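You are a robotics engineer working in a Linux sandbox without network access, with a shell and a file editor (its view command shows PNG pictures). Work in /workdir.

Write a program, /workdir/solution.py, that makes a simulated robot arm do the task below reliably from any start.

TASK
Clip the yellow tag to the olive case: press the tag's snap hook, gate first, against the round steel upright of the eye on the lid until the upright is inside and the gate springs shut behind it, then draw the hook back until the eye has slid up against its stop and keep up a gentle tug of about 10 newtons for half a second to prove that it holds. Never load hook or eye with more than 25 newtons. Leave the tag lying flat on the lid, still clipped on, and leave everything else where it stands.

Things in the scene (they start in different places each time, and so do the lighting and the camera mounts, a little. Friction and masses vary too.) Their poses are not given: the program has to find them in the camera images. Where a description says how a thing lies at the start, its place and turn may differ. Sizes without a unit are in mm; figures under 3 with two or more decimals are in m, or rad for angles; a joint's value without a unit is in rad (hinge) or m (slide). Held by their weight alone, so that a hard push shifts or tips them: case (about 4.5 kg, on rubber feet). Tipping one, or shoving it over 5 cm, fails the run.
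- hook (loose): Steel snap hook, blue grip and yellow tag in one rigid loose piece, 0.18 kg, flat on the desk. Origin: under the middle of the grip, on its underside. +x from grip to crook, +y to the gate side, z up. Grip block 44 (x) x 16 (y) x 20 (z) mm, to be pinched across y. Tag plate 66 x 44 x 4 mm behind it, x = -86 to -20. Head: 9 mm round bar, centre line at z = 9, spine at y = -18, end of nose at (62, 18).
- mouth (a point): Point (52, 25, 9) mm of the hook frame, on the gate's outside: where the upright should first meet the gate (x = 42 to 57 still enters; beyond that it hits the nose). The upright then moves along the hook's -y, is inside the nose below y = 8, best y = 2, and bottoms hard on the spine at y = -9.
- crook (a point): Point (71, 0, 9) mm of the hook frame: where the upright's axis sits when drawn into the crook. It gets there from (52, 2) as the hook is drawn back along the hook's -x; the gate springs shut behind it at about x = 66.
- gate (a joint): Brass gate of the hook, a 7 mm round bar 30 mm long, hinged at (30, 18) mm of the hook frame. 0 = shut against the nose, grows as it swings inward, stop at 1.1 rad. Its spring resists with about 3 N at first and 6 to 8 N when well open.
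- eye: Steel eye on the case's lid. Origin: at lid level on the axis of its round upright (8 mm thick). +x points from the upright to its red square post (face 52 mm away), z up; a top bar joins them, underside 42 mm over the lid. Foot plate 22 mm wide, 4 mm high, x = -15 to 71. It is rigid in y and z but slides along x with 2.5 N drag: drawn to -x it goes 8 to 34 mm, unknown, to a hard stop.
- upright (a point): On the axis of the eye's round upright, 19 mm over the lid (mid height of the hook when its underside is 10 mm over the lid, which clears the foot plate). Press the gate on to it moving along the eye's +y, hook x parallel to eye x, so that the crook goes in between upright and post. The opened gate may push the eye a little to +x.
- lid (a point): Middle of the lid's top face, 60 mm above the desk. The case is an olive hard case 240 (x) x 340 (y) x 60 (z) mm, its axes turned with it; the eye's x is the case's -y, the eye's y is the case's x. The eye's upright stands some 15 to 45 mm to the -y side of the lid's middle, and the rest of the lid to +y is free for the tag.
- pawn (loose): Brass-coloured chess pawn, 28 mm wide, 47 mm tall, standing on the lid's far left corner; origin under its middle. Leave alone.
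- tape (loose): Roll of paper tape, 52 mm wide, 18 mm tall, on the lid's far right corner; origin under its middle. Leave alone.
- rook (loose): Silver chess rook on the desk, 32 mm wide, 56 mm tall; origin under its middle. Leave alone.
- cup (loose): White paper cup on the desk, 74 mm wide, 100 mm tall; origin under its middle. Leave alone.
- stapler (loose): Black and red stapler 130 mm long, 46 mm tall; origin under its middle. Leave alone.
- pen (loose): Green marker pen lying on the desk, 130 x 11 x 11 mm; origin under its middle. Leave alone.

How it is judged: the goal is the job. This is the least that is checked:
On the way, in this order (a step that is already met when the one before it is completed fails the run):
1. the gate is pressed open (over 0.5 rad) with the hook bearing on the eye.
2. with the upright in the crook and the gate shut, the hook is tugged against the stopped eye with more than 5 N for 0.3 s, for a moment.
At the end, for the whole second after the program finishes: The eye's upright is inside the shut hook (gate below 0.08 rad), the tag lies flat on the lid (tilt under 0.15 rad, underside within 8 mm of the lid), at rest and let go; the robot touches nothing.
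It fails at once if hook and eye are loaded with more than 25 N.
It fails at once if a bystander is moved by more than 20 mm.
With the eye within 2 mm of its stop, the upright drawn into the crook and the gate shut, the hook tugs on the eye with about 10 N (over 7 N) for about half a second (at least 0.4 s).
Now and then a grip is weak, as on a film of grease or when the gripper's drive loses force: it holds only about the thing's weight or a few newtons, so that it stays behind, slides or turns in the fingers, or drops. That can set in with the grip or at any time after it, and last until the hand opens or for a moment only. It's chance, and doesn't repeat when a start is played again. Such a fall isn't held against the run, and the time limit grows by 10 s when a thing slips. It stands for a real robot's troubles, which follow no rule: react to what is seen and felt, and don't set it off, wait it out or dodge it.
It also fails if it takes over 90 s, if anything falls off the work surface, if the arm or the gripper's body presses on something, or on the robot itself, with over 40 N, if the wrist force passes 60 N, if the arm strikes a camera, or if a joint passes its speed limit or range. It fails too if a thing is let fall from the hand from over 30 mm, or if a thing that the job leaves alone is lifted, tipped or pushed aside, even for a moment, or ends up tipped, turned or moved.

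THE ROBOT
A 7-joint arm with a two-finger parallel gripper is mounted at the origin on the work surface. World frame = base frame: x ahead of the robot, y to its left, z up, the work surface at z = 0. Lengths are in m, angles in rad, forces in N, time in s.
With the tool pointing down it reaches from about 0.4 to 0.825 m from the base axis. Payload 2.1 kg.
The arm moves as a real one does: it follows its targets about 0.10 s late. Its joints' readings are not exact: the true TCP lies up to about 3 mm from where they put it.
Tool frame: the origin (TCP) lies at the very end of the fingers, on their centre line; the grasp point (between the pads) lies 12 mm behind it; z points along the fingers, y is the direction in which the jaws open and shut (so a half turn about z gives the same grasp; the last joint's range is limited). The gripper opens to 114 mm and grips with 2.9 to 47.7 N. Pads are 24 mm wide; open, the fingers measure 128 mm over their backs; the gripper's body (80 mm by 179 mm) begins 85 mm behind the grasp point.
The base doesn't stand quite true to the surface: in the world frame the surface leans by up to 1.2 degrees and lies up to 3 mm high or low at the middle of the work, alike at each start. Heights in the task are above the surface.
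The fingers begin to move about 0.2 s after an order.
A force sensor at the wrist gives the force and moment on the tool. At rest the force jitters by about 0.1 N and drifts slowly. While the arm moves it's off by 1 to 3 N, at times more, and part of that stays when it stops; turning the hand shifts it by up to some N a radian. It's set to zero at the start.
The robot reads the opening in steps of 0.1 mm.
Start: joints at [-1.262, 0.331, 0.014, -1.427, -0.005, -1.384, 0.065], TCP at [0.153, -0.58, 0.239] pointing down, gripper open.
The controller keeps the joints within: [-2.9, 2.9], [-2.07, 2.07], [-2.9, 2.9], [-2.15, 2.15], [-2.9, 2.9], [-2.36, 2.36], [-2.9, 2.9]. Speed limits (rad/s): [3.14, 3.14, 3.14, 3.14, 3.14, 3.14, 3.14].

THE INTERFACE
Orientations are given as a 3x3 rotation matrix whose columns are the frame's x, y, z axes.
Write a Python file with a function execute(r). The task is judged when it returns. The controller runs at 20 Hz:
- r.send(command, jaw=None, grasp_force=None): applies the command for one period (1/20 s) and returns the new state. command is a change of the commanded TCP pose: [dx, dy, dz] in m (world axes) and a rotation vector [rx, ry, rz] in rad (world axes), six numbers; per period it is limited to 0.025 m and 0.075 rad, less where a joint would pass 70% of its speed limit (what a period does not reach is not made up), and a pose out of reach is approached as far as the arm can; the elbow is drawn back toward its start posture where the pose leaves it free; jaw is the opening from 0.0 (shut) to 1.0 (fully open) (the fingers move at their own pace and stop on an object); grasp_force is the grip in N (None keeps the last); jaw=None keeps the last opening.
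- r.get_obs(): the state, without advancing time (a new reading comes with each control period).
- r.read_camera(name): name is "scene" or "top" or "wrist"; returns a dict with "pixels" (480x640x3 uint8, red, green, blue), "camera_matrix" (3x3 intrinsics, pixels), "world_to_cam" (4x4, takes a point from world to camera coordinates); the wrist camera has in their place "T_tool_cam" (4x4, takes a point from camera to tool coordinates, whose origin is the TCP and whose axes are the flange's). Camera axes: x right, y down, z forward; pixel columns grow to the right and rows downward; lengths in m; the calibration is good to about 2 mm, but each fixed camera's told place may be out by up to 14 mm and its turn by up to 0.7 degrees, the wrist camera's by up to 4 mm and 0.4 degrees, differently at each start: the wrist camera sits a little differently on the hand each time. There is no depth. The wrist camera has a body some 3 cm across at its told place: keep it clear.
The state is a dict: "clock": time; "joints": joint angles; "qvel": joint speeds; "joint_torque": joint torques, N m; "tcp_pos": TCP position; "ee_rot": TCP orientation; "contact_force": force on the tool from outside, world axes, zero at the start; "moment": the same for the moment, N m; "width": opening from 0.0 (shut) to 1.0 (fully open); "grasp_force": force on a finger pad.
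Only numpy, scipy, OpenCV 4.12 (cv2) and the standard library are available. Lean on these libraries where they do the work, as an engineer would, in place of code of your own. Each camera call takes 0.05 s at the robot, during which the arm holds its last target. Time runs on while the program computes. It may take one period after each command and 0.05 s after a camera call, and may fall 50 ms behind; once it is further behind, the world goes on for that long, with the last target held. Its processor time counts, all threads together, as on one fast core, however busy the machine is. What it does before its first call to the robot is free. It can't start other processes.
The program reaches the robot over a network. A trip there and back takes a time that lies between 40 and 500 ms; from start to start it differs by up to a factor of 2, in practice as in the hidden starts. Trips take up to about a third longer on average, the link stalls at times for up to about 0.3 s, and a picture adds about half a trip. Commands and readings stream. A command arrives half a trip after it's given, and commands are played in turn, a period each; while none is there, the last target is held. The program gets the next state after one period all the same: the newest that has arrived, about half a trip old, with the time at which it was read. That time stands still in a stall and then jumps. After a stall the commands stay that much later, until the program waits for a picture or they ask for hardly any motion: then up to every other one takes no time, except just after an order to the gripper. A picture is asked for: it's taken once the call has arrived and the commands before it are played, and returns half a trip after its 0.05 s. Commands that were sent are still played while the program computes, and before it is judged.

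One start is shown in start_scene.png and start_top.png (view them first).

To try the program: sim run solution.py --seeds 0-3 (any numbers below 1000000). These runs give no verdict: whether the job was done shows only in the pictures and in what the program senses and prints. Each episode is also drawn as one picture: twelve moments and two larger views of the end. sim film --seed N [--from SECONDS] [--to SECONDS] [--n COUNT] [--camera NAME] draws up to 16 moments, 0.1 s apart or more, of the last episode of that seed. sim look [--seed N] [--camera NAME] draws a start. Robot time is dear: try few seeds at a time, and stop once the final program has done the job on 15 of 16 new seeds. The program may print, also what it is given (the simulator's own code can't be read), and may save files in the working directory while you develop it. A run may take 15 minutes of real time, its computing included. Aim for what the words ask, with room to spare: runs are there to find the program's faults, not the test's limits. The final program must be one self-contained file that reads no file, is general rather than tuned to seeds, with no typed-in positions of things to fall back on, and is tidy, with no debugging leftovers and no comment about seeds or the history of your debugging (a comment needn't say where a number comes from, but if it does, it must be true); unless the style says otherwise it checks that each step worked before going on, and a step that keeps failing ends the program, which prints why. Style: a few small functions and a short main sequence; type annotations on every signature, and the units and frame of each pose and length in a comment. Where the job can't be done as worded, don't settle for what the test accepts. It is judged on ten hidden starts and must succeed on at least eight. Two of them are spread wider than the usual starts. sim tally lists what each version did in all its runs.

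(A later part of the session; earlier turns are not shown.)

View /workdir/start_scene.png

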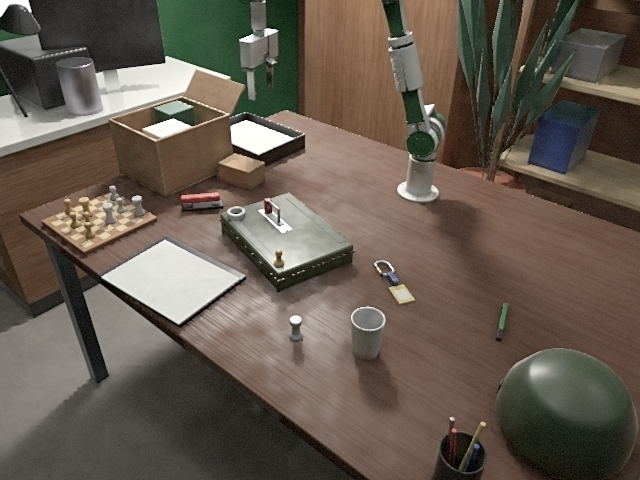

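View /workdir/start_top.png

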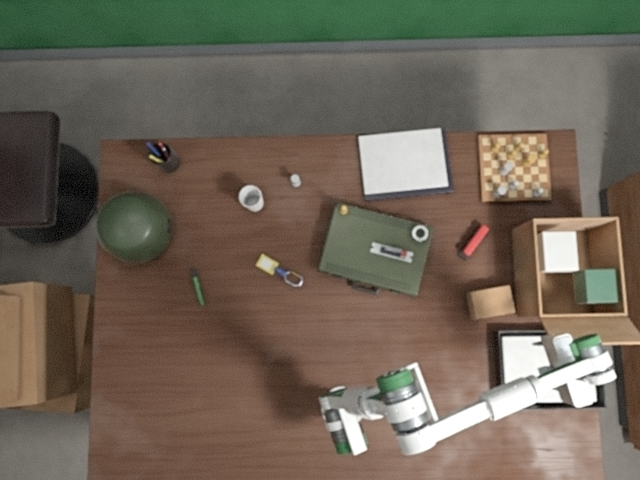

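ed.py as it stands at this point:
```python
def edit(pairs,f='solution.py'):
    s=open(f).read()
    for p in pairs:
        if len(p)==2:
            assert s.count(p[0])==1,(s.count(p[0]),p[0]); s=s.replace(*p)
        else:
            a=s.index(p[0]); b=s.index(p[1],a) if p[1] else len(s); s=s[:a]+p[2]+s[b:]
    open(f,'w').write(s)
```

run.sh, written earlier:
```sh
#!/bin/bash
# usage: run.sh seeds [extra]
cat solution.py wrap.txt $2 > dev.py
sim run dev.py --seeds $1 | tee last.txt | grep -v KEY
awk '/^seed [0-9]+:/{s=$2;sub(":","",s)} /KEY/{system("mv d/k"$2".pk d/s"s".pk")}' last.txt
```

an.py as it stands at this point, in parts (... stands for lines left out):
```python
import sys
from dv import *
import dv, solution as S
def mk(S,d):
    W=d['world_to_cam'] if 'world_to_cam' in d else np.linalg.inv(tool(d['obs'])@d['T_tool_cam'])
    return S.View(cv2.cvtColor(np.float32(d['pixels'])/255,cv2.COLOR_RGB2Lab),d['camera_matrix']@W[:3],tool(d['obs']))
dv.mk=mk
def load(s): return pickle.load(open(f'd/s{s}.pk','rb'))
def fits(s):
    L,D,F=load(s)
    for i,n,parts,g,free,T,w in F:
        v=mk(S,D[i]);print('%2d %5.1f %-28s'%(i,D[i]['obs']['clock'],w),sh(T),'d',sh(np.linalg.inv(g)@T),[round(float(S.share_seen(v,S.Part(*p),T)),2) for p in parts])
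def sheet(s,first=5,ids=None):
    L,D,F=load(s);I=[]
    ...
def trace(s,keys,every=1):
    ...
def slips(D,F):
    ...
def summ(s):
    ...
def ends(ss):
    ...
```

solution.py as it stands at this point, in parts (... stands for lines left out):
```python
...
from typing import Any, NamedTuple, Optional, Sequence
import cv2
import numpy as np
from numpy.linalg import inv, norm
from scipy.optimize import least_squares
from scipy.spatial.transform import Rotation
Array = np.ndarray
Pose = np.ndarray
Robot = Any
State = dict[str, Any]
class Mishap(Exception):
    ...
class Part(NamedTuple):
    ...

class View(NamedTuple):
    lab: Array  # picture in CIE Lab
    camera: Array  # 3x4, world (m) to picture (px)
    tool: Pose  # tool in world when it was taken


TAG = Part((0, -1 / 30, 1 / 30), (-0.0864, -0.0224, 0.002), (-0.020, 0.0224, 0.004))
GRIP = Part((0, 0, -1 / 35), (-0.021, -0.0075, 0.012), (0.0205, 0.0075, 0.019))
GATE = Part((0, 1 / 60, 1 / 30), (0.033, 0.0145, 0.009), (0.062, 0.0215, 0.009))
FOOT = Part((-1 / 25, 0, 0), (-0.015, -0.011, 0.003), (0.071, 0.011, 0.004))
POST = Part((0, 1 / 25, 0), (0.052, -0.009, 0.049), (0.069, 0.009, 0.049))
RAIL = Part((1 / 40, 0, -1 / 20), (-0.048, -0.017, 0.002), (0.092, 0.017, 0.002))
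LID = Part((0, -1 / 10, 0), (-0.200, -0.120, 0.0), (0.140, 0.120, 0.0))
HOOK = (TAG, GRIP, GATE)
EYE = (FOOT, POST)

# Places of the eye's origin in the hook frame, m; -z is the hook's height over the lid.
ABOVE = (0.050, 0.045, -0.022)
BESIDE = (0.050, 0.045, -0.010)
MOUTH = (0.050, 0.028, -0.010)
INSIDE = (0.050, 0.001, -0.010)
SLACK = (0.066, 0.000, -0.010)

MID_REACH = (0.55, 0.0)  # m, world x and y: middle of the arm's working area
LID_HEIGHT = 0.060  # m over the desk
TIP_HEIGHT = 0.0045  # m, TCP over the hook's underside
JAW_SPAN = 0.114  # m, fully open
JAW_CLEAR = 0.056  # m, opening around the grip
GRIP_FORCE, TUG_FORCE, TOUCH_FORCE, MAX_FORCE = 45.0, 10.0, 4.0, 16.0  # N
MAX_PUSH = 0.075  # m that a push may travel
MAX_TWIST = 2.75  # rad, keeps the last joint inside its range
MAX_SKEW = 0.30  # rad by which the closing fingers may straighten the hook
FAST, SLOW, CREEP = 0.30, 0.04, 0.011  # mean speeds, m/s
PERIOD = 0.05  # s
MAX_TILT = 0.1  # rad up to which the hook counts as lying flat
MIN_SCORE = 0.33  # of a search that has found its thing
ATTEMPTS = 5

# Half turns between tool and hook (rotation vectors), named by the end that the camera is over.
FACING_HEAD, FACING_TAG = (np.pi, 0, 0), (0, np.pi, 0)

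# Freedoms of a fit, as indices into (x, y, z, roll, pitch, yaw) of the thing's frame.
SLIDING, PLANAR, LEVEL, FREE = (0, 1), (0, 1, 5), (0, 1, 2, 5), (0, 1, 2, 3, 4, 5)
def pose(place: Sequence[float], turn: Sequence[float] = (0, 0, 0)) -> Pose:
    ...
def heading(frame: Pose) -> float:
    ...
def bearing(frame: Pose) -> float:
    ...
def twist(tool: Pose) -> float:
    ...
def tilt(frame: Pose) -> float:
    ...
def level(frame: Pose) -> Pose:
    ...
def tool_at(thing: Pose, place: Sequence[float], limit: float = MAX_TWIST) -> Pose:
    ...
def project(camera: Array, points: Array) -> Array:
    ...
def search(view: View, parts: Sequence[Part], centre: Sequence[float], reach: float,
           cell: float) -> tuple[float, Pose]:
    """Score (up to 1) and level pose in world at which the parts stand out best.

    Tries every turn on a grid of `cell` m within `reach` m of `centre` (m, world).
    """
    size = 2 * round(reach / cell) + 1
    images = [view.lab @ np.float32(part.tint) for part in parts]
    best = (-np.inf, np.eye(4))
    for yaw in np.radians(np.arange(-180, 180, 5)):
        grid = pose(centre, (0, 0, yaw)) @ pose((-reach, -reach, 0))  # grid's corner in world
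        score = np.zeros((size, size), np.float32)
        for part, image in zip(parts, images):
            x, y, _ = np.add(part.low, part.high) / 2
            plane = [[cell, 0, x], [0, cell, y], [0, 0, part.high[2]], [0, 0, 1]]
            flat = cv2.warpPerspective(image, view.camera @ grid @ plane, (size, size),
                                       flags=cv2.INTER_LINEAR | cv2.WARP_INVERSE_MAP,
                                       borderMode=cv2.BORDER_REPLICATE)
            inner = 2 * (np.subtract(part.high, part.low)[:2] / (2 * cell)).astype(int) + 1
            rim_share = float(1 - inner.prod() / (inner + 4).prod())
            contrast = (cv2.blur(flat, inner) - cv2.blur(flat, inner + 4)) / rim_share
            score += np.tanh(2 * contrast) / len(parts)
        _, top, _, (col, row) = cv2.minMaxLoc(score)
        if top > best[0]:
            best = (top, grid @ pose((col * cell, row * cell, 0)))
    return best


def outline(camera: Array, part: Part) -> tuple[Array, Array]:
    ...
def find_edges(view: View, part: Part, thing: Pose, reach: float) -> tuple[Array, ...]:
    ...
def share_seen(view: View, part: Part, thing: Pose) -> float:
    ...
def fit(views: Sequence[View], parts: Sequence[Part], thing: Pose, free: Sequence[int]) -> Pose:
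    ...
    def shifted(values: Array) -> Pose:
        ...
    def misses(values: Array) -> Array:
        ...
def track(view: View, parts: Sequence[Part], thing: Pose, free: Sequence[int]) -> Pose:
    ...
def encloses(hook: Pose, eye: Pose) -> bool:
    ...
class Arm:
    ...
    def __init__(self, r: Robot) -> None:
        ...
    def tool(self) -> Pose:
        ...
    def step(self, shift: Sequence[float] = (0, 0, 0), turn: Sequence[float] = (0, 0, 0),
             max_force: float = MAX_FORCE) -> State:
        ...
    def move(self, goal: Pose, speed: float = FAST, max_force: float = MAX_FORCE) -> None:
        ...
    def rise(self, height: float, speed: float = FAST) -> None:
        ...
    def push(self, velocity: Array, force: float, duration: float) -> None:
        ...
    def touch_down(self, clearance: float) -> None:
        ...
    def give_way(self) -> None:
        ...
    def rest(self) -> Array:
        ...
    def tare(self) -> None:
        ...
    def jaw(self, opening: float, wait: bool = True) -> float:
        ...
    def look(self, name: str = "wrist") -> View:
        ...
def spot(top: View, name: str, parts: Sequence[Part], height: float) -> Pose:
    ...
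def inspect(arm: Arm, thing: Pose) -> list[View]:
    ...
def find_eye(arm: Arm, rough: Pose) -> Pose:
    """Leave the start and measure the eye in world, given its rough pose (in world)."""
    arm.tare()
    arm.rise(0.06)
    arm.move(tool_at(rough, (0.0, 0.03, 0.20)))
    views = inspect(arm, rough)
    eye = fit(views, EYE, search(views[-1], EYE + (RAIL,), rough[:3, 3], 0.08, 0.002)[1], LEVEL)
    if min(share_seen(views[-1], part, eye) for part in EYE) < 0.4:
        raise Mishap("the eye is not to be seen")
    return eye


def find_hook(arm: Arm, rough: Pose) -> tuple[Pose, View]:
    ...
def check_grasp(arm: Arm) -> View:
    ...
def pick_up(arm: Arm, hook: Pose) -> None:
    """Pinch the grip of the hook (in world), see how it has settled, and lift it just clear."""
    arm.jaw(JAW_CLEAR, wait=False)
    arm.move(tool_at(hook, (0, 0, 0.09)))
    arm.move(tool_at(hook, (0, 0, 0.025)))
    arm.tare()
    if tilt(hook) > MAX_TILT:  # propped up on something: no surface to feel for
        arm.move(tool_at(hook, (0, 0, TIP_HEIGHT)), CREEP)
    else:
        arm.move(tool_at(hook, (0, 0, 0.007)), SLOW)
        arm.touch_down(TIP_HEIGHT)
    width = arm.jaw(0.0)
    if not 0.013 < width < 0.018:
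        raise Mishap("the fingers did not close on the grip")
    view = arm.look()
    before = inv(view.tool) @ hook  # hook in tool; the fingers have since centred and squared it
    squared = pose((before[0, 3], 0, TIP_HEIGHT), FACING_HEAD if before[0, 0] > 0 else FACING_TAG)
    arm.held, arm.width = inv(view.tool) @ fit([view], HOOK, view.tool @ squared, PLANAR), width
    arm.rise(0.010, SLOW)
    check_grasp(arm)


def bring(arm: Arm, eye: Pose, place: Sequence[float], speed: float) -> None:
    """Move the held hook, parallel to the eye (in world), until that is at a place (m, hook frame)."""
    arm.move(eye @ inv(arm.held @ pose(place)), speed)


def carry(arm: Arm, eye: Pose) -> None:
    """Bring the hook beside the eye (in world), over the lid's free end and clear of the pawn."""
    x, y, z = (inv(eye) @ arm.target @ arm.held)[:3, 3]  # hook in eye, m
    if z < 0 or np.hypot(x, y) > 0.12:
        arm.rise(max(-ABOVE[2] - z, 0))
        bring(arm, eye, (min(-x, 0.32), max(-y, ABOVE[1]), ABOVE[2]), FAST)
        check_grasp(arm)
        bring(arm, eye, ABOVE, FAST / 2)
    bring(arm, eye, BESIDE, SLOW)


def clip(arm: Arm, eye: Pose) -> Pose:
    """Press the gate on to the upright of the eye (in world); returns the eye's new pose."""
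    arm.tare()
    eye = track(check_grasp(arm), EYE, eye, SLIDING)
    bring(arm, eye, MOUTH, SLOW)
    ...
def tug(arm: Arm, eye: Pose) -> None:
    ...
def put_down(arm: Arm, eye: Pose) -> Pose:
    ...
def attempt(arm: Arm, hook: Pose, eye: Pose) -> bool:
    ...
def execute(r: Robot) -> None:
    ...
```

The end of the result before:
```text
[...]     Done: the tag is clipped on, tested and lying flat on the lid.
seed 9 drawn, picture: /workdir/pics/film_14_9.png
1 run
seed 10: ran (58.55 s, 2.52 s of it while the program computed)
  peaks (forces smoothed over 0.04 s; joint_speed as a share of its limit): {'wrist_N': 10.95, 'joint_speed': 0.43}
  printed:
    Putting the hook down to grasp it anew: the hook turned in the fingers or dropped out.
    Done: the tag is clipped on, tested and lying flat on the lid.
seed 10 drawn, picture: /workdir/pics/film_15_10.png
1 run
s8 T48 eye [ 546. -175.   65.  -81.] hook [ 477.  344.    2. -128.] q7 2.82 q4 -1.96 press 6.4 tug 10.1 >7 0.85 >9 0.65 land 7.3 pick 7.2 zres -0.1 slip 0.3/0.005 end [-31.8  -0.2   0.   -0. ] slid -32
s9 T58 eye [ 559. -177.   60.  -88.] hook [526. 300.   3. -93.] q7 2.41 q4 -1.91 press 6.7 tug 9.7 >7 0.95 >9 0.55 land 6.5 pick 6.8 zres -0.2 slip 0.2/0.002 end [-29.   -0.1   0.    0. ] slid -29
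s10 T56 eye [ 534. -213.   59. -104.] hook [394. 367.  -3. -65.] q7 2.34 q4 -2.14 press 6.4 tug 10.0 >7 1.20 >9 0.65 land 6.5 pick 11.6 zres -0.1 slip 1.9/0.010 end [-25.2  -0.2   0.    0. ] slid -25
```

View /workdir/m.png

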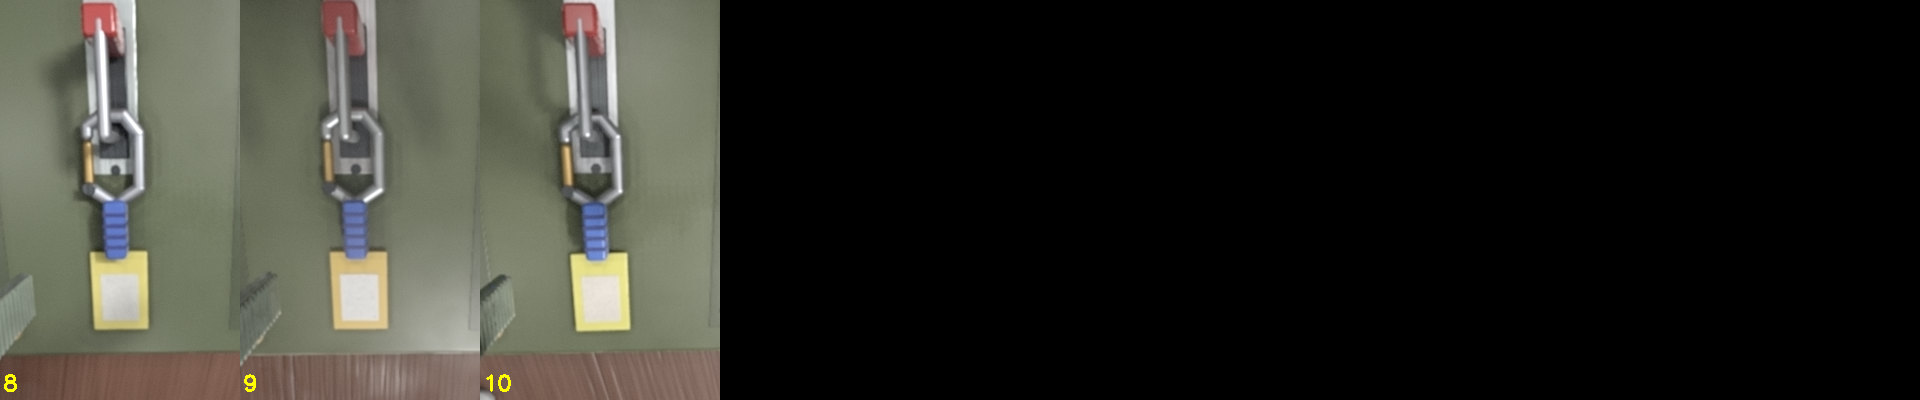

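```bash
cd /workdir; python3 - <<'E'
s=open('an.py').read()
s=s.replace("def load(s): return pickle.load(open(f'd/s{s}.pk','rb'))","def load(s):\n    L,D,F=pickle.load(open(f'd/s{s}.pk','rb'));return L,D,[f for f in F if len(f[4])>1]")
open('an.py','w').write(s)
E
mkdir -p tops; for s in $(seq 100 139); do f=$(sim look --seed $s --camera top | awk '{print $2}'); cp $f tops/$s.png; done
python3 an.py "
fits(9);fits(10)
L,D,F=load(10);k=min(L,key=lambda x:x[1]['joints'][3]);print(k[1]['clock'],k[1]['tcp_pos']*1e3,k[2])
for s in list(range(100,140))+[9]:
    d=dict(D[0],pixels=cv2.imread(f'tops/{s}.png')[...,::-1]) if s>99 else load(s)[1][0];v=mk(S,d)
    a=S.search(v,S.HOOK,(.55,0,0),.65,.004);b=S.search(v,S.EYE+(S.RAIL,S.LID),(.55,0,.06),.65,.004)
    sec=[]
    for (sc,T),P,z,r in ((a,S.HOOK,0,32),(b,S.EYE+(S.RAIL,S.LID),.06,32)):
        u=np.int32(S.project(v.camera,T[None,:3,3])[0]);lab=v.lab.copy();cv2.circle(lab,tuple(u),r,[float(x) for x in np.median(lab[u[1]-30:u[1]+30,u[0]-30:u[0]+30],(0,1))],-1);sec.append(S.search(v._replace(lab=lab),P,(.55,0,z),.65,.004)[0])
    print(s,'%.2f/%.2f'%(a[0],sec[0]),sh(a[1])[[0,1,5]],'tw %.2f'%S.twist(a[1]),'%.2f/%.2f'%(b[0],sec[1]),sh(b[1])[[0,1,5]])
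I=[]
for s in (9,10):
  L,D,F=load(s);i=[f[0] for f in F if f[6]=='find_hook'][2];I+=[D[0]['pixels'],D[i]['pixels'],D[i+1]['pixels']]
cv2.imwrite('m.png',np.vstack([np.hstack(I[:3]),np.hstack(I[3:])])[...,::-1])
"
```

View /workdir/m.png

```text
 4   8.1 find_eye                     [ 558.7 -176.8   60.4    0.     0.   -87.7] d [ 0.8 -1.3  0.4  0.   0.   2.3] [0.94, 0.95]
11  14.0 find_hook                    [525.7 300.4   2.5   0.7  -0.8 -93.4] d [ 0.7 -0.9  2.5  0.7 -0.8  1.6] [0.91, 1.0, 0.97]
11  14.0 find_hook                    [525.7 300.4   2.1   0.    0.  -93.4] d [ 0.  -0.1 -0.4  0.   0.  -0. ] [0.91, 1.0, 0.97]
12  20.1 attempt/pick_up              [524.7 301.8  -0.4  -0.   -0.  -93.1] d [-1.3 -0.9  0.   0.   0.   0.3] [0.13, 0.92, 0.95]
13  20.9 attempt/pick_up/check_grasp/track [524.8 301.9   9.9   0.    0.  -93.1] d [-0.1  0.   0.  -0.   0.  -0. ] [0.13, 0.92, 0.91]
15  23.7 attempt/carry/check_grasp/track [501.1 141.5  82.4   0.    0.  -87.6] d [-0.1  0.   0.   0.   0.   0.1] [0.12, 0.92, 0.88]
20  29.8 find_hook                    [499.9 135.6   1.1   0.8  -0.  -81.3] d [ 0.4  1.2  1.1  0.8 -0.  -1.3] [0.92, 1.0, 1.0]
20  29.8 find_hook                    [499.8 135.5   1.2   0.    0.  -81.3] d [ 0.  -0.1  0.1  0.   0.  -0. ] [0.91, 1.0, 0.97]
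21  35.6 attempt/pick_up              [498.8 136.2  -0.4  -0.   -0.  -80.9] d [-0.8 -0.8 -0.   0.   0.   0.4] [0.13, 0.93, 0.98]
22  36.4 attempt/pick_up/check_grasp/track [498.9 136.3   9.9   0.    0.  -80.9] d [ 0.  0. -0. -0.  0.  0.] [0.13, 0.93, 0.98]
23  38.0 attempt/carry/check_grasp/track [498.9 136.   83.5   0.1   0.  -87.7] d [ 0.1 -0.   0.   0.   0.   0.1] [0.13, 0.9, 0.93]
24  41.6 attempt/clip/check_grasp/track [ 511.6 -128.6   70.3   -0.    -0.   -87.6] d [ 0.1 -0.   0.   0.   0.   0. ] [0.11, 0.9, 0.96]
24  41.6 attempt/clip/track           [ 559.1 -176.5   60.4    0.     0.   -87.7] d [-0.3 -0.   0.   0.   0.   0. ] [0.83, 0.64]
25  45.4 attempt/clip/check_grasp/track [ 557.  -126.7   70.8    0.1   -0.   -87.6] d [ 0.1  0.   0.   0.   0.  -0. ] [0.11, 0.89, 0.96]
25  45.4 attempt/clip/track           [ 559.3 -184.6   60.4    0.     0.   -87.7] d [0.1 0.1 0.  0.  0.  0. ] [0.77, 0.67]
27  50.4 attempt/tug/track            [555.  -76.5  70.9   0.1  -0.1 -87.3] d [ 0.2  0.   0.   0.   0.  -0. ] [0.13, 0.88, 0.95]
27  50.4 attempt/tug/track            [ 557.7 -148.6   60.4    0.     0.   -87.7] d [-0.  -0.3  0.   0.   0.   0. ] [0.81, 0.46]
29  58.0 find_hook                    [554.9 -82.8  61.9   1.4  -0.7 -87.5] d [ 0.2 -0.2  1.9  1.4 -0.7 -2.5] [0.89, 1.0, 0.97]
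29  58.0 find_hook                    [554.7 -82.9  61.6   0.    0.  -87.6] d [ 0.1 -0.2 -0.3  0.   0.  -0.1] [0.9, 1.0, 0.97]
29  58.0 track                        [ 557.9 -147.8   60.4    0.     0.   -87.7] d [-1.  -0.1  0.   0.   0.   0. ] [0.74, 0.8]
 4   7.3 find_eye                     [ 534.4 -213.    58.8    0.     0.  -104. ] d [ 1.8  0.1 -1.2  0.   0.   1. ] [0.93, 0.95]
 7  12.9 find_hook                    [394.4 366.9  -2.9   0.1  -0.2 -64.6] d [ 0.1  0.6 -2.9  0.1 -0.2  0.4] [0.92, 1.0, 1.0]
 7  12.9 find_hook                    [394.4 366.9  -3.    0.    0.  -64.6] d [-0.   0.  -0.1  0.   0.   0. ] [0.92, 1.0, 1.0]
 9  18.7 attempt/pick_up              [397.2 369.   -2.5   0.1   0.  -64.4] d [-0.7  2.9  0.   0.   0.   0.2] [0.29, 0.81, 1.0]
10  19.6 attempt/pick_up/check_grasp/track [396.8 368.6   7.   -0.   -0.  -64.5] d [-0.  -0.   0.   0.   0.  -0.1] [0.27, 0.83, 1.0]
12  22.6 attempt/carry/check_grasp/track [ 346.1  164.3   81.1    0.     0.1 -103.9] d [-0.  -0.   0.   0.   0.   0.1] [0.24, 0.8, 0.98]
17  29.7 find_hook                    [389.   81.8  -2.8   0.6   0.4 -97.6] d [-0.1  0.1 -2.8  0.6  0.4  2.4] [0.91, 1.0, 1.0]
17  29.7 find_hook                    [388.9  81.7  -2.4   0.    0.  -97.6] d [ 0.1 -0.1  0.4  0.   0.  -0.1] [0.91, 1.0, 1.0]
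18  35.3 attempt/pick_up              [390.   81.1  -2.1  -0.3  -0.1 -97.7] d [ 0.4  2.9 -0.   0.   0.   0.1] [0.25, 0.83, 1.0]
19  36.1 attempt/pick_up/check_grasp/track [391.9  81.5   8.1   0.    0.  -97.5] d [-0.   0.   0.   0.   0.   0.1] [0.26, 0.86, 0.98]
20  37.6 attempt/carry/check_grasp/track [ 391.8   81.4   81.3    0.     0.1 -104. ] d [0.  0.  0.  0.  0.  0.1] [0.23, 0.85, 0.98]
21  40.8 attempt/clip/check_grasp/track [ 502.9 -153.5   68.9    0.     0.  -103.9] d [ 0.  -0.   0.   0.   0.   0.1] [0.24, 0.85, 0.98]
21  40.8 attempt/clip/track           [ 533.8 -212.5   58.8    0.     0.  -104. ] d [-0.4 -0.   0.   0.   0.   0. ] [0.84, 0.67]
24  44.8 attempt/clip/check_grasp/track [ 545.2 -161.7   67.9   -0.1   -0.  -104.6] d [ 0.1  0.1  0.   0.   0.  -0.6] [0.24, 0.77, 0.96]
24  44.8 attempt/clip/track           [ 533.1 -216.4   58.8    0.     0.  -104. ] d [-0.  0.  0.  0.  0.  0.] [0.79, 0.91]
25  49.9 attempt/tug/track            [ 556.1 -121.2   68.4   -0.1   -0.3 -104.5] d [-0.7  0.1  0.   0.   0.  -0.5] [0.23, 0.83, 0.96]
25  49.9 attempt/tug/track            [ 540.3 -189.1   58.8    0.     0.  -104. ] d [-0.2 -0.2  0.   0.   0.   0. ] [0.81, 0.33]
31  56.9 find_hook                    [ 556.9 -123.4   59.2    1.7    0.5 -102.7] d [ 0.2  0.2 -0.8  1.7  0.5  2.3] [0.91, 1.0, 1.0]
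31  56.9 find_hook                    [ 556.6 -123.4   59.8    0.     0.  -102.8] d [ 0.1 -0.2  0.6  0.   0.  -0.1] [0.9, 1.0, 1.0]
31  56.9 track                        [ 540.5 -188.6   58.8    0.     0.  -104. ] d [ 0.8 -0.2  0.   0.   0.   0. ] [0.85, 0.94]
34.0417 [386.7  81.2  -1.6] attempt/pick_up/jaw/step
100 0.54/0.35 [ 414.6  297.5 -120. ] tw 2.72 0.78/0.43 [521.2 -60.7 -85. ]
101 0.45/0.37 [ 336.4  382.1 -140. ] tw -2.99 0.77/0.54 [ 480. -134.  -90.]
102 0.48/0.33 [360.7 343.6 -55. ] tw 1.72 0.81/0.51 [499.8 -45.8 -95. ]
103 0.56/0.36 [385.7 363.7 -70. ] tw 1.98 0.81/0.53 [482.2 -94.8 -75. ]
104 0.55/0.36 [438.8 181.4 -80. ] tw 1.79 0.84/0.56 [ 543.4 -223.4  -85. ]
105 0.50/0.33 [444. 350. -90.] tw 2.24 0.80/0.46 [ 568. -130.  -90.]
106 0.46/0.36 [ 399.2  296.3 -130. ] tw 2.91 0.83/0.53 [ 532. -114.  -90.]
107 0.52/0.37 [ 446.8  410.7 -105. ] tw 2.58 0.84/0.49 [ 487.5 -251.  -100. ]
108 0.52/0.34 [ 441.5  329.3 -105. ] tw 2.47 0.83/0.50 [ 408. -182.  -90.]
109 0.45/0.36 [ 394.5  281.3 -100. ] tw 2.36 0.82/0.61 [ 472.  -179.9  -95. ]
110 0.51/0.35 [ 458.1  280.6 -140. ] tw 2.99 0.81/0.49 [459.3 -60.7 -70. ]
111 0.43/0.33 [ 381.5  312.1 -120. ] tw 2.78 0.74/0.50 [ 439.9 -147.4  -80. ]
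112 0.50/0.33 [ 537.7  264.2 -100. ] tw 2.20 0.80/0.49 [ 534.  -113.7 -105. ]
113 0.48/0.34 [ 441.9  225.2 -140. ] tw 2.91 0.78/0.45 [ 482.4 -168.5  -85. ]
114 0.55/0.31 [416.6 289.3 -75. ] tw 1.92 0.75/0.47 [ 446.9 -145.6  -95. ]
115 0.54/0.34 [ 501.   261.3 -125. ] tw 2.66 0.80/0.51 [ 562.5 -312.6  -80. ]
116 0.49/0.36 [ 468.7  322.6 -115. ] tw 2.61 0.75/0.44 [ 486.7 -229.5  -70. ]
117 0.49/0.34 [386.1 310.2 -75. ] tw 1.99 0.76/0.51 [ 411.9 -105.9 -105. ]
118 0.52/0.36 [ 473.5  291.7 -100. ] tw 2.30 0.80/0.46 [ 524.9 -194.1 -105. ]
119 0.54/0.39 [ 417.3  222.1 -120. ] tw 2.58 0.81/0.48 [ 505.8 -114.6  -95. ]
120 0.47/0.35 [ 425.5  246.1 -135. ] tw 2.88 0.81/0.56 [ 540.  -275.9  -85. ]
121 0.49/0.29 [ 370.3  364.7 -120. ] tw 2.87 0.75/0.45 [ 553.  -194.5  -85. ]
122 0.47/0.29 [472. 250. -90.] tw 2.06 0.80/0.43 [ 522.4 -167.8 -100. ]
123 0.53/0.33 [ 426.7  348.7 -100. ] tw 2.43 0.83/0.47 [ 436. -158.  -90.]
124 0.52/0.36 [ 431.9  246.3 -125. ] tw 2.70 0.82/0.52 [ 504.1 -163.7 -105. ]
125 0.49/0.31 [ 446.   231.5 -125. ] tw 2.66 0.77/0.42 [ 528. -174.  -90.]
126 0.48/0.32 [ 384.1  291.2 -100. ] tw 2.39 0.69/0.48 [ 487.7 -220.6  -70. ]
127 0.51/0.33 [ 488.5  411.9 -105. ] tw 2.53 0.79/0.52 [ 488.2 -163.6  -75. ]
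128 0.48/0.37 [506.7 354.9 -75. ] tw 1.92 0.81/0.49 [ 513.4 -211.6  -95. ]
129 0.50/0.37 [434.4 268.1 -60. ] tw 1.60 0.74/0.52 [ 485.5 -230.6  -75. ]
130 0.50/0.35 [444.9 306.  -85. ] tw 2.09 0.77/0.47 [ 483.5 -140.7  -95. ]
131 0.49/0.39 [480.7 197.  -80. ] tw 1.79 0.79/0.52 [ 545.1 -151.   -85. ]
132 0.52/0.36 [457.5 189.8 -70. ] tw 1.62 0.83/0.52 [ 490.8 -142.2  -75. ]
133 0.49/0.35 [ 446.2  277.7 -130. ] tw 2.83 0.72/0.44 [ 416.8 -128.9  -75. ]
134 0.43/0.33 [388.6 393.6 -75. ] tw 2.10 0.78/0.53 [ 458.3 -113.6  -75. ]
135 0.55/0.36 [481.2 332.  -65. ] tw 1.74 0.79/0.45 [ 497.7 -152.7  -75. ]
136 0.52/0.35 [ 453.6  355.  -130. ] tw 2.93 0.73/0.50 [ 460.  -271.2  -95. ]
137 0.55/0.34 [ 458.6  222.7 -110. ] tw 2.37 0.80/0.51 [ 580. -178.  -90.]
138 0.49/0.31 [338.2 295.4 -70. ] tw 1.94 0.73/0.42 [519.4 -68.4 -80. ]
139 0.51/0.32 [400.8 363.8 -75. ] tw 2.05 0.78/0.50 [ 513.5 -236.6 -105. ]
9 0.48/0.36 [ 545.3  307.5 -100. ] tw 2.26 0.80/0.46 [ 576. -170.  -90.]
```

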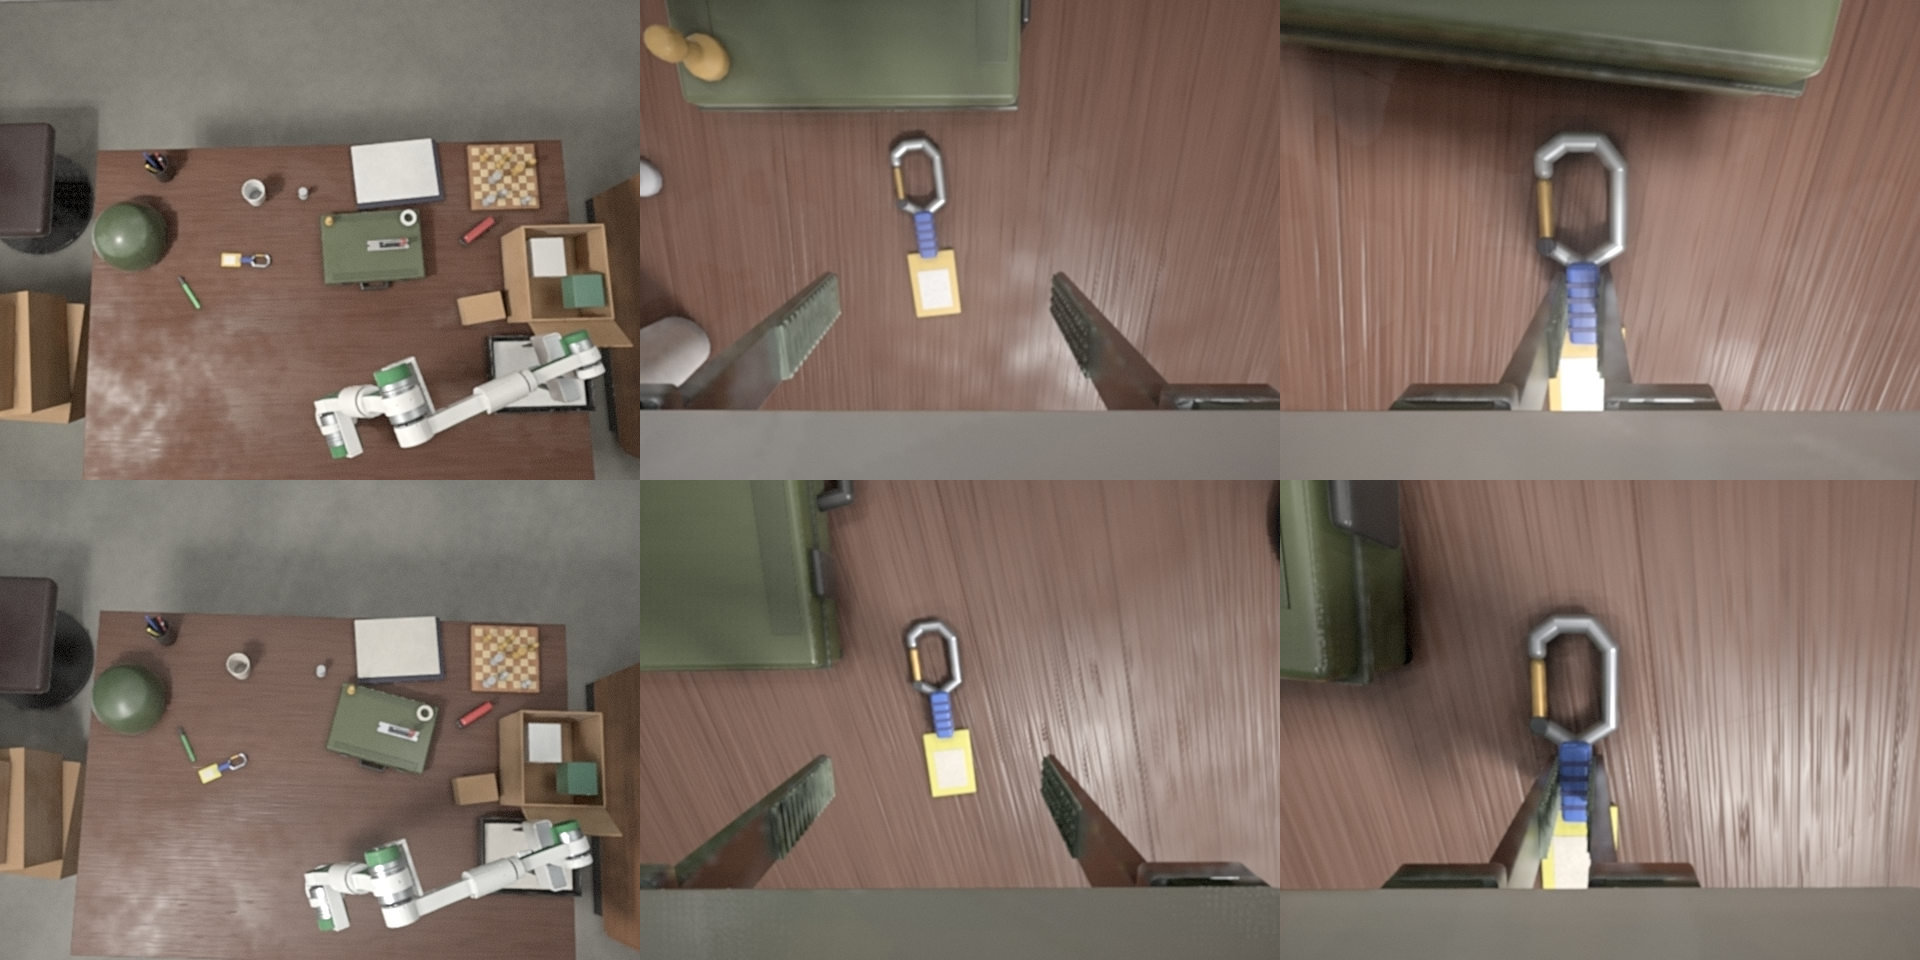

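```bash
cd /workdir; python3 - <<'E'
from ed import edit
edit([
("ABOVE = (0.050, 0.045, -0.022)","ABOVE = (0.050, 0.045, -0.068)"),
("def carry(","def clip(",'''def carry(arm: Arm, eye: Pose) -> None:
    """Bring the hook beside the eye (in world); from afar, higher than the pawn and the cup."""
    place = (inv(arm.target @ arm.held) @ eye)[:3, 3]  # eye in hook, m
    if norm(place - BESIDE) > 0.025:
        arm.rise(place[2] - ABOVE[2], FAST / 3)
        bring(arm, eye, ABOVE, FAST * 2 / 3)
        check_grasp(arm)
    bring(arm, eye, BESIDE, SLOW)


'''),
("score = np.zeros((size, size), np.float32)","score = np.ones((size, size), np.float32)"),
("score += np.tanh(2 * contrast) / len(parts)","score *= np.maximum(np.tanh(2 * contrast), 0.05)"),
("""        if top > best[0]:
            best = (top, grid @ pose((col * cell, row * cell, 0)))
    return best
""","""        if top > best:
            best, thing = top, grid @ pose((col * cell, row * cell, 0))
    return best ** (1 / len(parts)), thing
"""),
("best = (-np.inf, np.eye(4))","best, thing = 0.0, pose(centre)"),
])
E
python3 an.py "
L,D,F=load(10);R=[]
for s in list(range(100,140))+[9]:
    d=dict(D[0],pixels=cv2.imread(f'tops/{s}.png')[...,::-1]) if s>99 else load(s)[1][0];v=mk(S,d);row=[]
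    for P,z in ((S.HOOK,0),(S.HOOK[:2],0),(S.EYE+(S.RAIL,S.LID),.06)):
        sc,T=S.search(v,P,(.55,0,z),.65,.004)
        u=np.int32(S.project(v.camera,T[None,:3,3])[0]);lab=v.lab.copy();cv2.circle(lab,tuple(u),32,[float(x) for x in np.median(lab[u[1]-30:u[1]+30,u[0]-30:u[0]+30],(0,1))],-1)
        row+=[sc*100,100*S.search(v._replace(lab=lab),P,(.55,0,z),.65,.004)[0],sh(T)[5]]
    R.append(row)
R=np.array(R);print(R.min(0),R.max(0),(R[:,2]-R[:,5]),sep='\n')
for s in (8,9,10,4):
  L,D,F=load(s);print(s,[(sh(S.search(mk(S,D[0]),P,(.55,0,0),.65,.004)[1])-sh(F[2][5]))[[0,1,5]] for P in (S.HOOK,S.HOOK[:2])],'wrist',[round(S.search(mk(S,D[f[0]]),S.HOOK,f[5][:3,3],.14,.002)[0],2) for f in F if len(f[4])==4])
"
```

```text
[  38.1   22.  -140.    51.6   29.  -155.    67.1   32.1 -105. ]
[ 52.9  33.6 -60.   68.7  55.6 -45.   84.   54.8 -70. ]
[-10.  10. -15. -30. -25. -20. -30. -30. -30.  10.  15.  10. -15. -25. -20.  10.  10. -25. -15. -20. -25.  10. -15. -20.  10.  10. -20. -25. -10. -15. -20. -10. -20.  10. -15. -15. -20. -15. -15.
 -10. -30.]
8 [array([ 2.6, -4.3, -7. ]), array([ 4.1, -4.7, 13. ])] wrist [0.22, 0.78, 0.77]
9 [array([ 22.3,   8.6, -11.6]), array([18.7,  6.6, 18.4])] wrist [0.19, 0.75, 0.72, 0.49]
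10 [array([-3.9,  7.1, -5.4]), array([-2.1,  4.6, 14.6])] wrist [0.21, 0.89, 0.81, 0.71]
4 [array([-12.5,   5.3,  -4. ]), array([-6.8,  3.6, 16. ])] wrist [0.21, 0.83, 0.69]
```

```bash
cd /workdir; cat > t2.py <<'E'
from an import *
from multiprocessing import Pool
cv2.setNumThreads(1)
logs={s:load(s) for s in (2,3,4,5,6,7,8,9,10)}
def ev(tint):
    TAG=S.TAG._replace(tint=tint);P=(TAG,S.GRIP,S.GATE);R=[]
    for s in range(100,140):
        v=mk(S,dict(logs[10][1][0],pixels=cv2.imread(f'tops/{s}.png')[...,::-1]))
        sc,T=S.search(v,P,(.55,0,0),.65,.004)
        u=np.int32(S.project(v.camera,T[None,:3,3])[0]);lab=v.lab.copy();cv2.circle(lab,tuple(u),32,[float(x) for x in np.median(lab[u[1]-30:u[1]+30,u[0]-30:u[0]+30],(0,1))],-1)
        s2,T2=S.search(v._replace(lab=lab),P,(.55,0,0),.65,.004);R.append([sc*100,s2*100,100*(sc-s2),*T2[:2,3]*100])
    R=np.array(R);W=[];Y=[]
    for s,(L,D,F) in logs.items():
        Y.append((sh(S.search(mk(S,D[0]),P,(.55,0,0),.65,.004)[1])-sh(F[2][5]))[5])
        for f in F:
            if len(f[4])==4 and 'hook' in f[6]:
                v=mk(S,D[f[0]]);sc,T=S.search(v,P,f[5][:3,3],.14,.002)
                W.append([sc*100,np.linalg.norm(T[:3,3]-f[5][:3,3])*1e3]+[100*S.share_seen(v,p._replace(tint=np.array(p.tint)/2),f[5]) for p in P]+[(S.fit([v],P,f[5],S.LEVEL)-f[5])[2,3]*1e3])
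    return f'{np.array(tint)*100} top {R.min(0)} {R.max(0)} worst {R[R[:,2].argmin()]} yaw {np.array(Y)}\n   wrist(score,err,half-contrast shares,dz) {np.min(W,0)} {np.max(W,0)}'
with Pool(4) as p: print(*p.map(ev,[S.TAG.tint,(1/60,-1/90,1/40),(1/40,-1/90,1/50),(1/100,-1/60,1/35)]),sep='\n')
E
OMP_NUM_THREADS=1 python3 t2.py
```

```text
[ 0.  -3.3  3.3] top [ 38.1  22.    7.6  77.8 -61.3] [ 52.9  33.6  29.  141.4  68.2] worst [40.  32.4  7.6 90.2 63.9] yaw [ -9.5  -4.1  -4.   -7.3   0.3  -8.9  -7.  -11.6  -5.4]
   wrist(score,err,half-contrast shares,dz) [49.5  0.   0.  51.6  0.  -0.7] [ 89.    2.   91.8 100.   44.7   2.5]
[ 1.7 -1.1  2.5] top [ 50.8  23.8  19.7  63.3 -61.3] [63.8 35.1 36.1 90.4 68.2] worst [51.5 31.8 19.7 90.4 64.2] yaw [-4.5 -4.1 -4.  -2.3 -4.7 -3.9 -7.  -1.6 -5.4]
   wrist(score,err,half-contrast shares,dz) [77.5  0.  89.6 51.6  0.  -3.2] [ 92.4   2.   91.8 100.   44.7   1.1]
[ 2.5 -1.1  2. ] top [ 53.   25.5  19.2  63.3 -61.3] [65.5 36.7 36.  90.4 68.2] worst [53.5 34.3 19.2 90.4 64.2] yaw [-4.5 -4.1 -4.  -2.3 -4.7 -3.9 -7.  -1.6 -5.4]
   wrist(score,err,half-contrast shares,dz) [82.1  0.  90.5 51.6  0.  -3.4] [ 93.7   2.   92.6 100.   44.7   0.9]
[ 1.  -1.7  2.9] top [ 47.5  22.3  17.2  63.3 -61.3] [60.8 34.3 34.6 90.2 68.2] worst [48.3 31.1 17.2 90.2 63.9] yaw [-4.5 -4.1 -4.  -2.3 -4.7 -3.9 -2.  -1.6 -5.4]
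   wrist(score,err,half-contrast shares,dz) [71.8  0.  89.5 51.6  0.  -2.9] [ 90.7   2.   91.8 100.   44.7   1.2]
```

```bash
cd /workdir; cat > t3.py <<'E'
from an import *
logs={s:load(s) for s in (2,3,4,5,6,7,8,9,10)}
V={(s,f[0]):mk(S,D[f[0]]) for s,(L,D,F) in logs.items() for f in F}
for tint in [S.GATE.tint,(0,0,1/20),(0,0,1/15),(0,1/80,1/16),(0,0,1/12)]:
    G=S.GATE._replace(tint=tint);R=[]
    for s,(L,D,F) in logs.items():
        for f in F:
            if len(f[2])==3:
                v=V[s,f[0]];R.append([S.share_seen(v,G,f[5]),S.share_seen(v,G._replace(tint=np.array(tint)*.7),f[5]),S.share_seen(v,G,f[5]@S.pose((0,-.036,0))),S.share_seen(v,G,f[5]@S.pose((0,.014,0))),S.share_seen(v,G,f[5]@S.pose((0,-.016,0)))])
    print(np.array(tint)*100,np.min(R,0)*100,np.max(R,0)*100)
TAG=S.TAG._replace(tint=(1/60,-1/90,1/40));GR=S.GRIP._replace(tint=(0,0,-1/28));G=S.GATE._replace(tint=(0,0,1/15))
for P in ((TAG,GR,G),(GR,G)):
  print(len(P))
  for s,(L,D,F) in logs.items():
    R=[];C=[]
    for f in F:
        v=V[s,f[0]]
        if f[6].endswith('pick_up'):
            T=S.fit([v],P,f[5],S.PLANAR);H=np.linalg.inv(v.tool)@T
            C+=[np.linalg.norm(sh(np.linalg.inv(T)@S.fit([v],P,T@S.pose((dx,dy,0)),S.PLANAR))) for dx,dy in ((.002,.005),(-.002,.005),(.002,-.005),(-.002,-.005))]
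        if 'check_grasp' in f[6]: h=v.tool@H;R.append(abs(sh(np.linalg.inv(h)@S.track(v,P,h,S.PLANAR))[[0,1,5]]))
    print(s,sh(H)[[0,1,5]],np.max(R,0),np.array(C))
E
python3 t3.py
```

```text
[0.  1.7 3.3] [62.5  7.1  0.   0.   0. ] [100. 100.   0.   0.   0.]
[0. 0. 5.] [96.4 92.3  0.   0.   0. ] [100. 100.   0.   0.   0.]
[0.  0.  6.7] [96.4 94.6  0.   0.   0. ] [100. 100.   0.   0.   0.]
[0.  1.2 6.2] [96.4 96.4  0.   0.   0. ] [100. 100.   0.   0.   0.]
[0.  0.  8.3] [96.4 96.4  0.   0.   0. ] [100.  100.    3.6   0.    1.8]
3
2 [-1.6 -0.1 -0.2] [0.2 0.1 0.1] [0. 0. 0. 0.]
3 [-0.2 -0.8 -0. ] [0.  0.1 0.1] [0. 0. 0. 0.]
4 [ 0.4  0.  -0.6] [0.3 0.1 0.2] [0. 0. 0. 0.]
5 [-0.2  0.6 -0.3] [0.2 0.  0.3] [0. 0. 0. 0.]
6 [ 0.5  1.1 -0.5] [0.4 0.1 0.1] [0. 0. 0. 0.]
7 [-1.3 -2.  -0.5] [0.2 0.2 0.1] [0. 0. 0. 0.]
8 [-2.2 -2.1  0.4] [0.5 0.1 0.1] [0. 0. 0. 0.]
9 [-0.6  0.9 -0.6] [0.1 0.1 0.1] [0. 0. 0. 0. 0. 0. 0. 0.]
10 [ 0.  -2.9 -0.2] [2.  0.1 0.6] [0. 0. 0. 0. 0. 0. 0. 0.]
2
2 [-1.7 -0.3  0.2] [0.2 0.  0.3] [0. 0. 0. 0.]
3 [-0.2 -0.9  0.3] [0.1 0.  0.2] [0. 0. 0. 0.]
4 [ 0.4 -0.1 -0.4] [0.4 0.1 0.3] [0. 0. 0. 0.]
5 [-0.1  0.4  0.1] [0.3 0.1 0.3] [0. 0. 0. 0.]
6 [ 0.5  1.  -0.3] [0.4 0.3 0.8] [0.  0.  0.1 0. ]
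7 [-1.2 -2.  -0.6] [0.2 0.3 0.4] [0. 0. 0. 0.]
8 [-2.2 -2.3  0.7] [0.5 0.2 0.3] [0. 0. 0. 0.]
9 [-0.6  0.8 -0.3] [0.1 0.1 0.2] [0. 0. 0. 0. 0. 0. 0. 0.]
10 [ 0.  -2.9 -0.2] [1.9 0.1 0.5] [0.  0.  0.  0.  0.1 0.1 0.  0. ]
```

```bash
cd /workdir; python3 - <<'E'
from ed import edit
edit([
("(0, -1 / 30, 1 / 30)","(1 / 60, -1 / 90, 1 / 40)"),("(0, 0, -1 / 35)","(0, 0, -1 / 28)"),("(0, 1 / 60, 1 / 30)","(0, 0, 1 / 16)"),
("MIN_SCORE = 0.33","MIN_SCORE = 0.45"),
("        check_grasp(arm)\n    bring(arm, eye, BESIDE","        arm.tare()\n        bring(arm, eye, ABOVE, SLOW)  # makes up what was lost at the edge of the arm's reach\n        check_grasp(arm)\n    bring(arm, eye, BESIDE"),
])
E
sed -i 's/p.map(ev,.*\])/p.map(ev,[S.TAG.tint])/' t2.py; python3 t2.py
cat > inj3.txt <<'E'
# test fault: the drive's force is lost from a given phase until the hand next opens
def _inject(s,w,jaw,gf):
    if PHASE in w and not hasattr(s,'n'): s.n=0; return jaw,2.9
    return jaw,gf
E
(cat inj3.txt; echo "PHASE='clip/bring'") > i3.txt; (cat inj3.txt; echo "PHASE='tug/'") > i4.txt
cat > i5.txt <<'E'
# test fault: the hook is dropped over the case's edge
def _inject(s,w,jaw,gf):
    if 'carry/bring' in w and not hasattr(s,'n'):
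        x=(inv(s.F[0][5])@np.r_[s.r.get_obs()['tcp_pos'],1])[0]
        if x>-0.39: s.n=0; return 0.2,gf
    elif hasattr(s,'n'):
        s.n+=1
        if s.n==5: return 0.0,gf
    return jaw,gf
E
./run.sh 11 i3.txt; ./run.sh 12 i4.txt; ./run.sh 6 i5.txt; python3 an.py "[summ(s) for s in (11,12,6)];ends((11,12,6));fits(6)"
```

View /workdir/m.png

```text
[ 1.7 -1.1  2.5] top [ 64.2  30.5  22.8  78.8 -60.6] [77.3 45.5 42.1 90.  67.9] worst [65.7 42.9 22.8 89.6 63.8] yaw [ 0.5 -4.1 -4.  -2.3  0.3 -3.9 -2.  -1.6 -5.4]
   wrist(score,err,half-contrast shares,dz) [86.4  0.  89.6 96.8 86.8 -3.3] [ 97.9   0.   91.8 100.  100.    1.1]
seed 11: ran (35.83 s, 1.51 s of it while the program computed)
  peaks (forces smoothed over 0.04 s; joint_speed as a share of its limit): {'wrist_N': 42.79, 'joint_speed': 0.44}
  printed:
    Putting the hook down to grasp it anew: the hook turned in the fingers or dropped out.
    Giving up: something blocked the hand.
seed 11 drawn, picture: /workdir/pics/film_16_11.png
1 run
seed 12: ran (65.86 s, 2.5 s of it while the program computed)
  peaks (forces smoothed over 0.04 s; joint_speed as a share of its limit): {'wrist_N': 10.42, 'joint_speed': 0.43}
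  printed:
    Putting the hook down to grasp it anew: the hook turned in the fingers or dropped out.
    Done: the tag is clipped on, tested and lying flat on the lid.
seed 12 drawn, picture: /workdir/pics/film_17_12.png
1 run
seed 6: ran (65.57 s, 2.56 s of it while the program computed)
  peaks (forces smoothed over 0.04 s; joint_speed as a share of its limit): {'wrist_N': 10.1, 'joint_speed': 0.38}
  printed:
    Putting the hook down to grasp it anew: the hook turned in the fingers or dropped out.
    Done: the tag is clipped on, tested and lying flat on the lid.
seed 6 drawn, picture: /workdir/pics/film_18_6.png
1 run
s11 T34 eye [ 503. -229.   59. -107.] hook [538. 378.  -2. -65.] q7 1.97 q4 -1.87 slip 0.4/0.023 end [ 49.2  46.1 -10.3   1. ] slid 0
s12 T64 eye [ 447.  -43.   62. -101.] hook [411. 389.   0. -69.] q7 2.17 q4 -2.06 press 6.2 tug 10.4 >7 1.00 >9 0.85 land 11.6 pick 7.9 zres -0.1 slip 0.3/0.002 end [64.7  0.9  0.4  0.1] slid -18
s6 T63 eye [ 556. -223.   62.  -95.] hook [524. 423.   2. -85.] q7 2.33 q4 -1.85 press 7.1 tug 9.6 >7 0.90 >9 0.55 land 7.5 pick 8.2 zres 0.1 slip 0.4/0.002 end [65.   0.7 -1.7 -0.1] slid -34
 5   7.9 find_eye                     [ 555.9 -222.9   62.4    0.     0.   -95. ] d [ 1.6  1.4  2.4  0.   0.  -0. ] [0.93, 0.95]
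 8  14.3 find_hook                    [523.8 423.4   1.9   1.2  -0.3 -85.2] d [-0.1 -1.2  1.9  1.2 -0.3 -0.2] [0.91, 1.0, 1.0]
 8  14.3 find_hook                    [523.8 423.4   1.8   0.    0.  -85.2] d [ 0.  -0.1 -0.1  0.   0.  -0. ] [0.91, 1.0, 1.0]
 9  20.9 attempt/pick_up              [523.5 425.   -0.8  -0.   -0.  -84.8] d [-1.6 -0.   0.   0.   0.   0.4] [0.13, 0.99, 0.96]
10  21.9 attempt/pick_up/check_grasp/track [523.6 425.1   9.4   0.    0.  -84.9] d [-0.  0.  0.  0.  0. -0.] [0.13, 1.0, 0.98]
13  31.8 find_hook                    [ 535.4   83.1    2.3    1.4    0.4 -109.1] d [-13.8   1.9 -27.7   1.4   0.4   0.9] [0.91, 1.0, 1.0]
13  31.8 find_hook                    [ 535.2   83.     2.9    0.     0.  -109.2] d [ 0.2 -0.1  0.6  0.   0.  -0.1] [0.91, 1.0, 1.0]
14  38.0 attempt/pick_up              [ 534.9   83.     0.4   -0.     0.  -108.7] d [ 0.1 -0.1  0.   0.   0.   0.4] [0.14, 1.0, 0.98]
15  38.9 attempt/pick_up/check_grasp/track [ 535.    82.7   10.7   -0.     0.  -108.8] d [ 0.1  0.   0.   0.   0.  -0. ] [0.13, 1.0, 1.0]
18  43.5 attempt/carry/check_grasp/track [ 515.3 -168.8  130.3   -0.    -0.   -95. ] d [-0.4  0.   0.   0.   0.   0. ] [0.13, 1.0, 0.98]
19  46.3 attempt/clip/check_grasp/track [ 515.2 -168.8   71.7   -0.1   -0.   -95.1] d [-0.4 -0.   0.   0.   0.  -0.1] [0.14, 0.99, 0.96]
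19  46.3 attempt/clip/track           [ 555.6 -223.2   62.4    0.     0.   -95. ] d [ 0.3 -0.   0.   0.   0.  -0. ] [0.57, 0.64]
20  50.1 attempt/clip/check_grasp/track [ 560.6 -173.8   73.2    0.2   -0.1  -95.1] d [-0.4  0.   0.   0.   0.  -0.1] [0.14, 1.0, 0.89]
20  50.1 attempt/clip/track           [ 554.5 -229.8   62.4    0.     0.   -95. ] d [ 0.7  0.   0.   0.   0.  -0. ] [0.78, 0.72]
21  55.3 attempt/tug/track            [ 564.4 -117.4   72.2    0.2   -0.2  -95.2] d [-0.2  0.1  0.  -0.   0.  -0.2] [0.13, 0.99, 1.0]
21  55.3 attempt/tug/track            [ 558.4 -190.    62.4    0.     0.   -95. ] d [-0.  -0.3  0.   0.   0.  -0. ] [0.8, 0.35]
26  63.8 find_hook                    [ 563.8 -124.6   63.8    1.5    0.   -94.8] d [ 2.5 -0.3  3.8  1.5  0.   0.2] [0.91, 1.0, 1.0]
26  63.8 find_hook                    [ 563.7 -124.7   64.     0.     0.   -94.9] d [ 0.1 -0.2  0.3  0.   0.  -0.1] [0.91, 1.0, 1.0]
26  63.8 track                        [ 558.7 -189.5   62.4    0.     0.   -95. ] d [ 0.5 -0.1  0.   0.   0.  -0. ] [0.8, 0.65]
```

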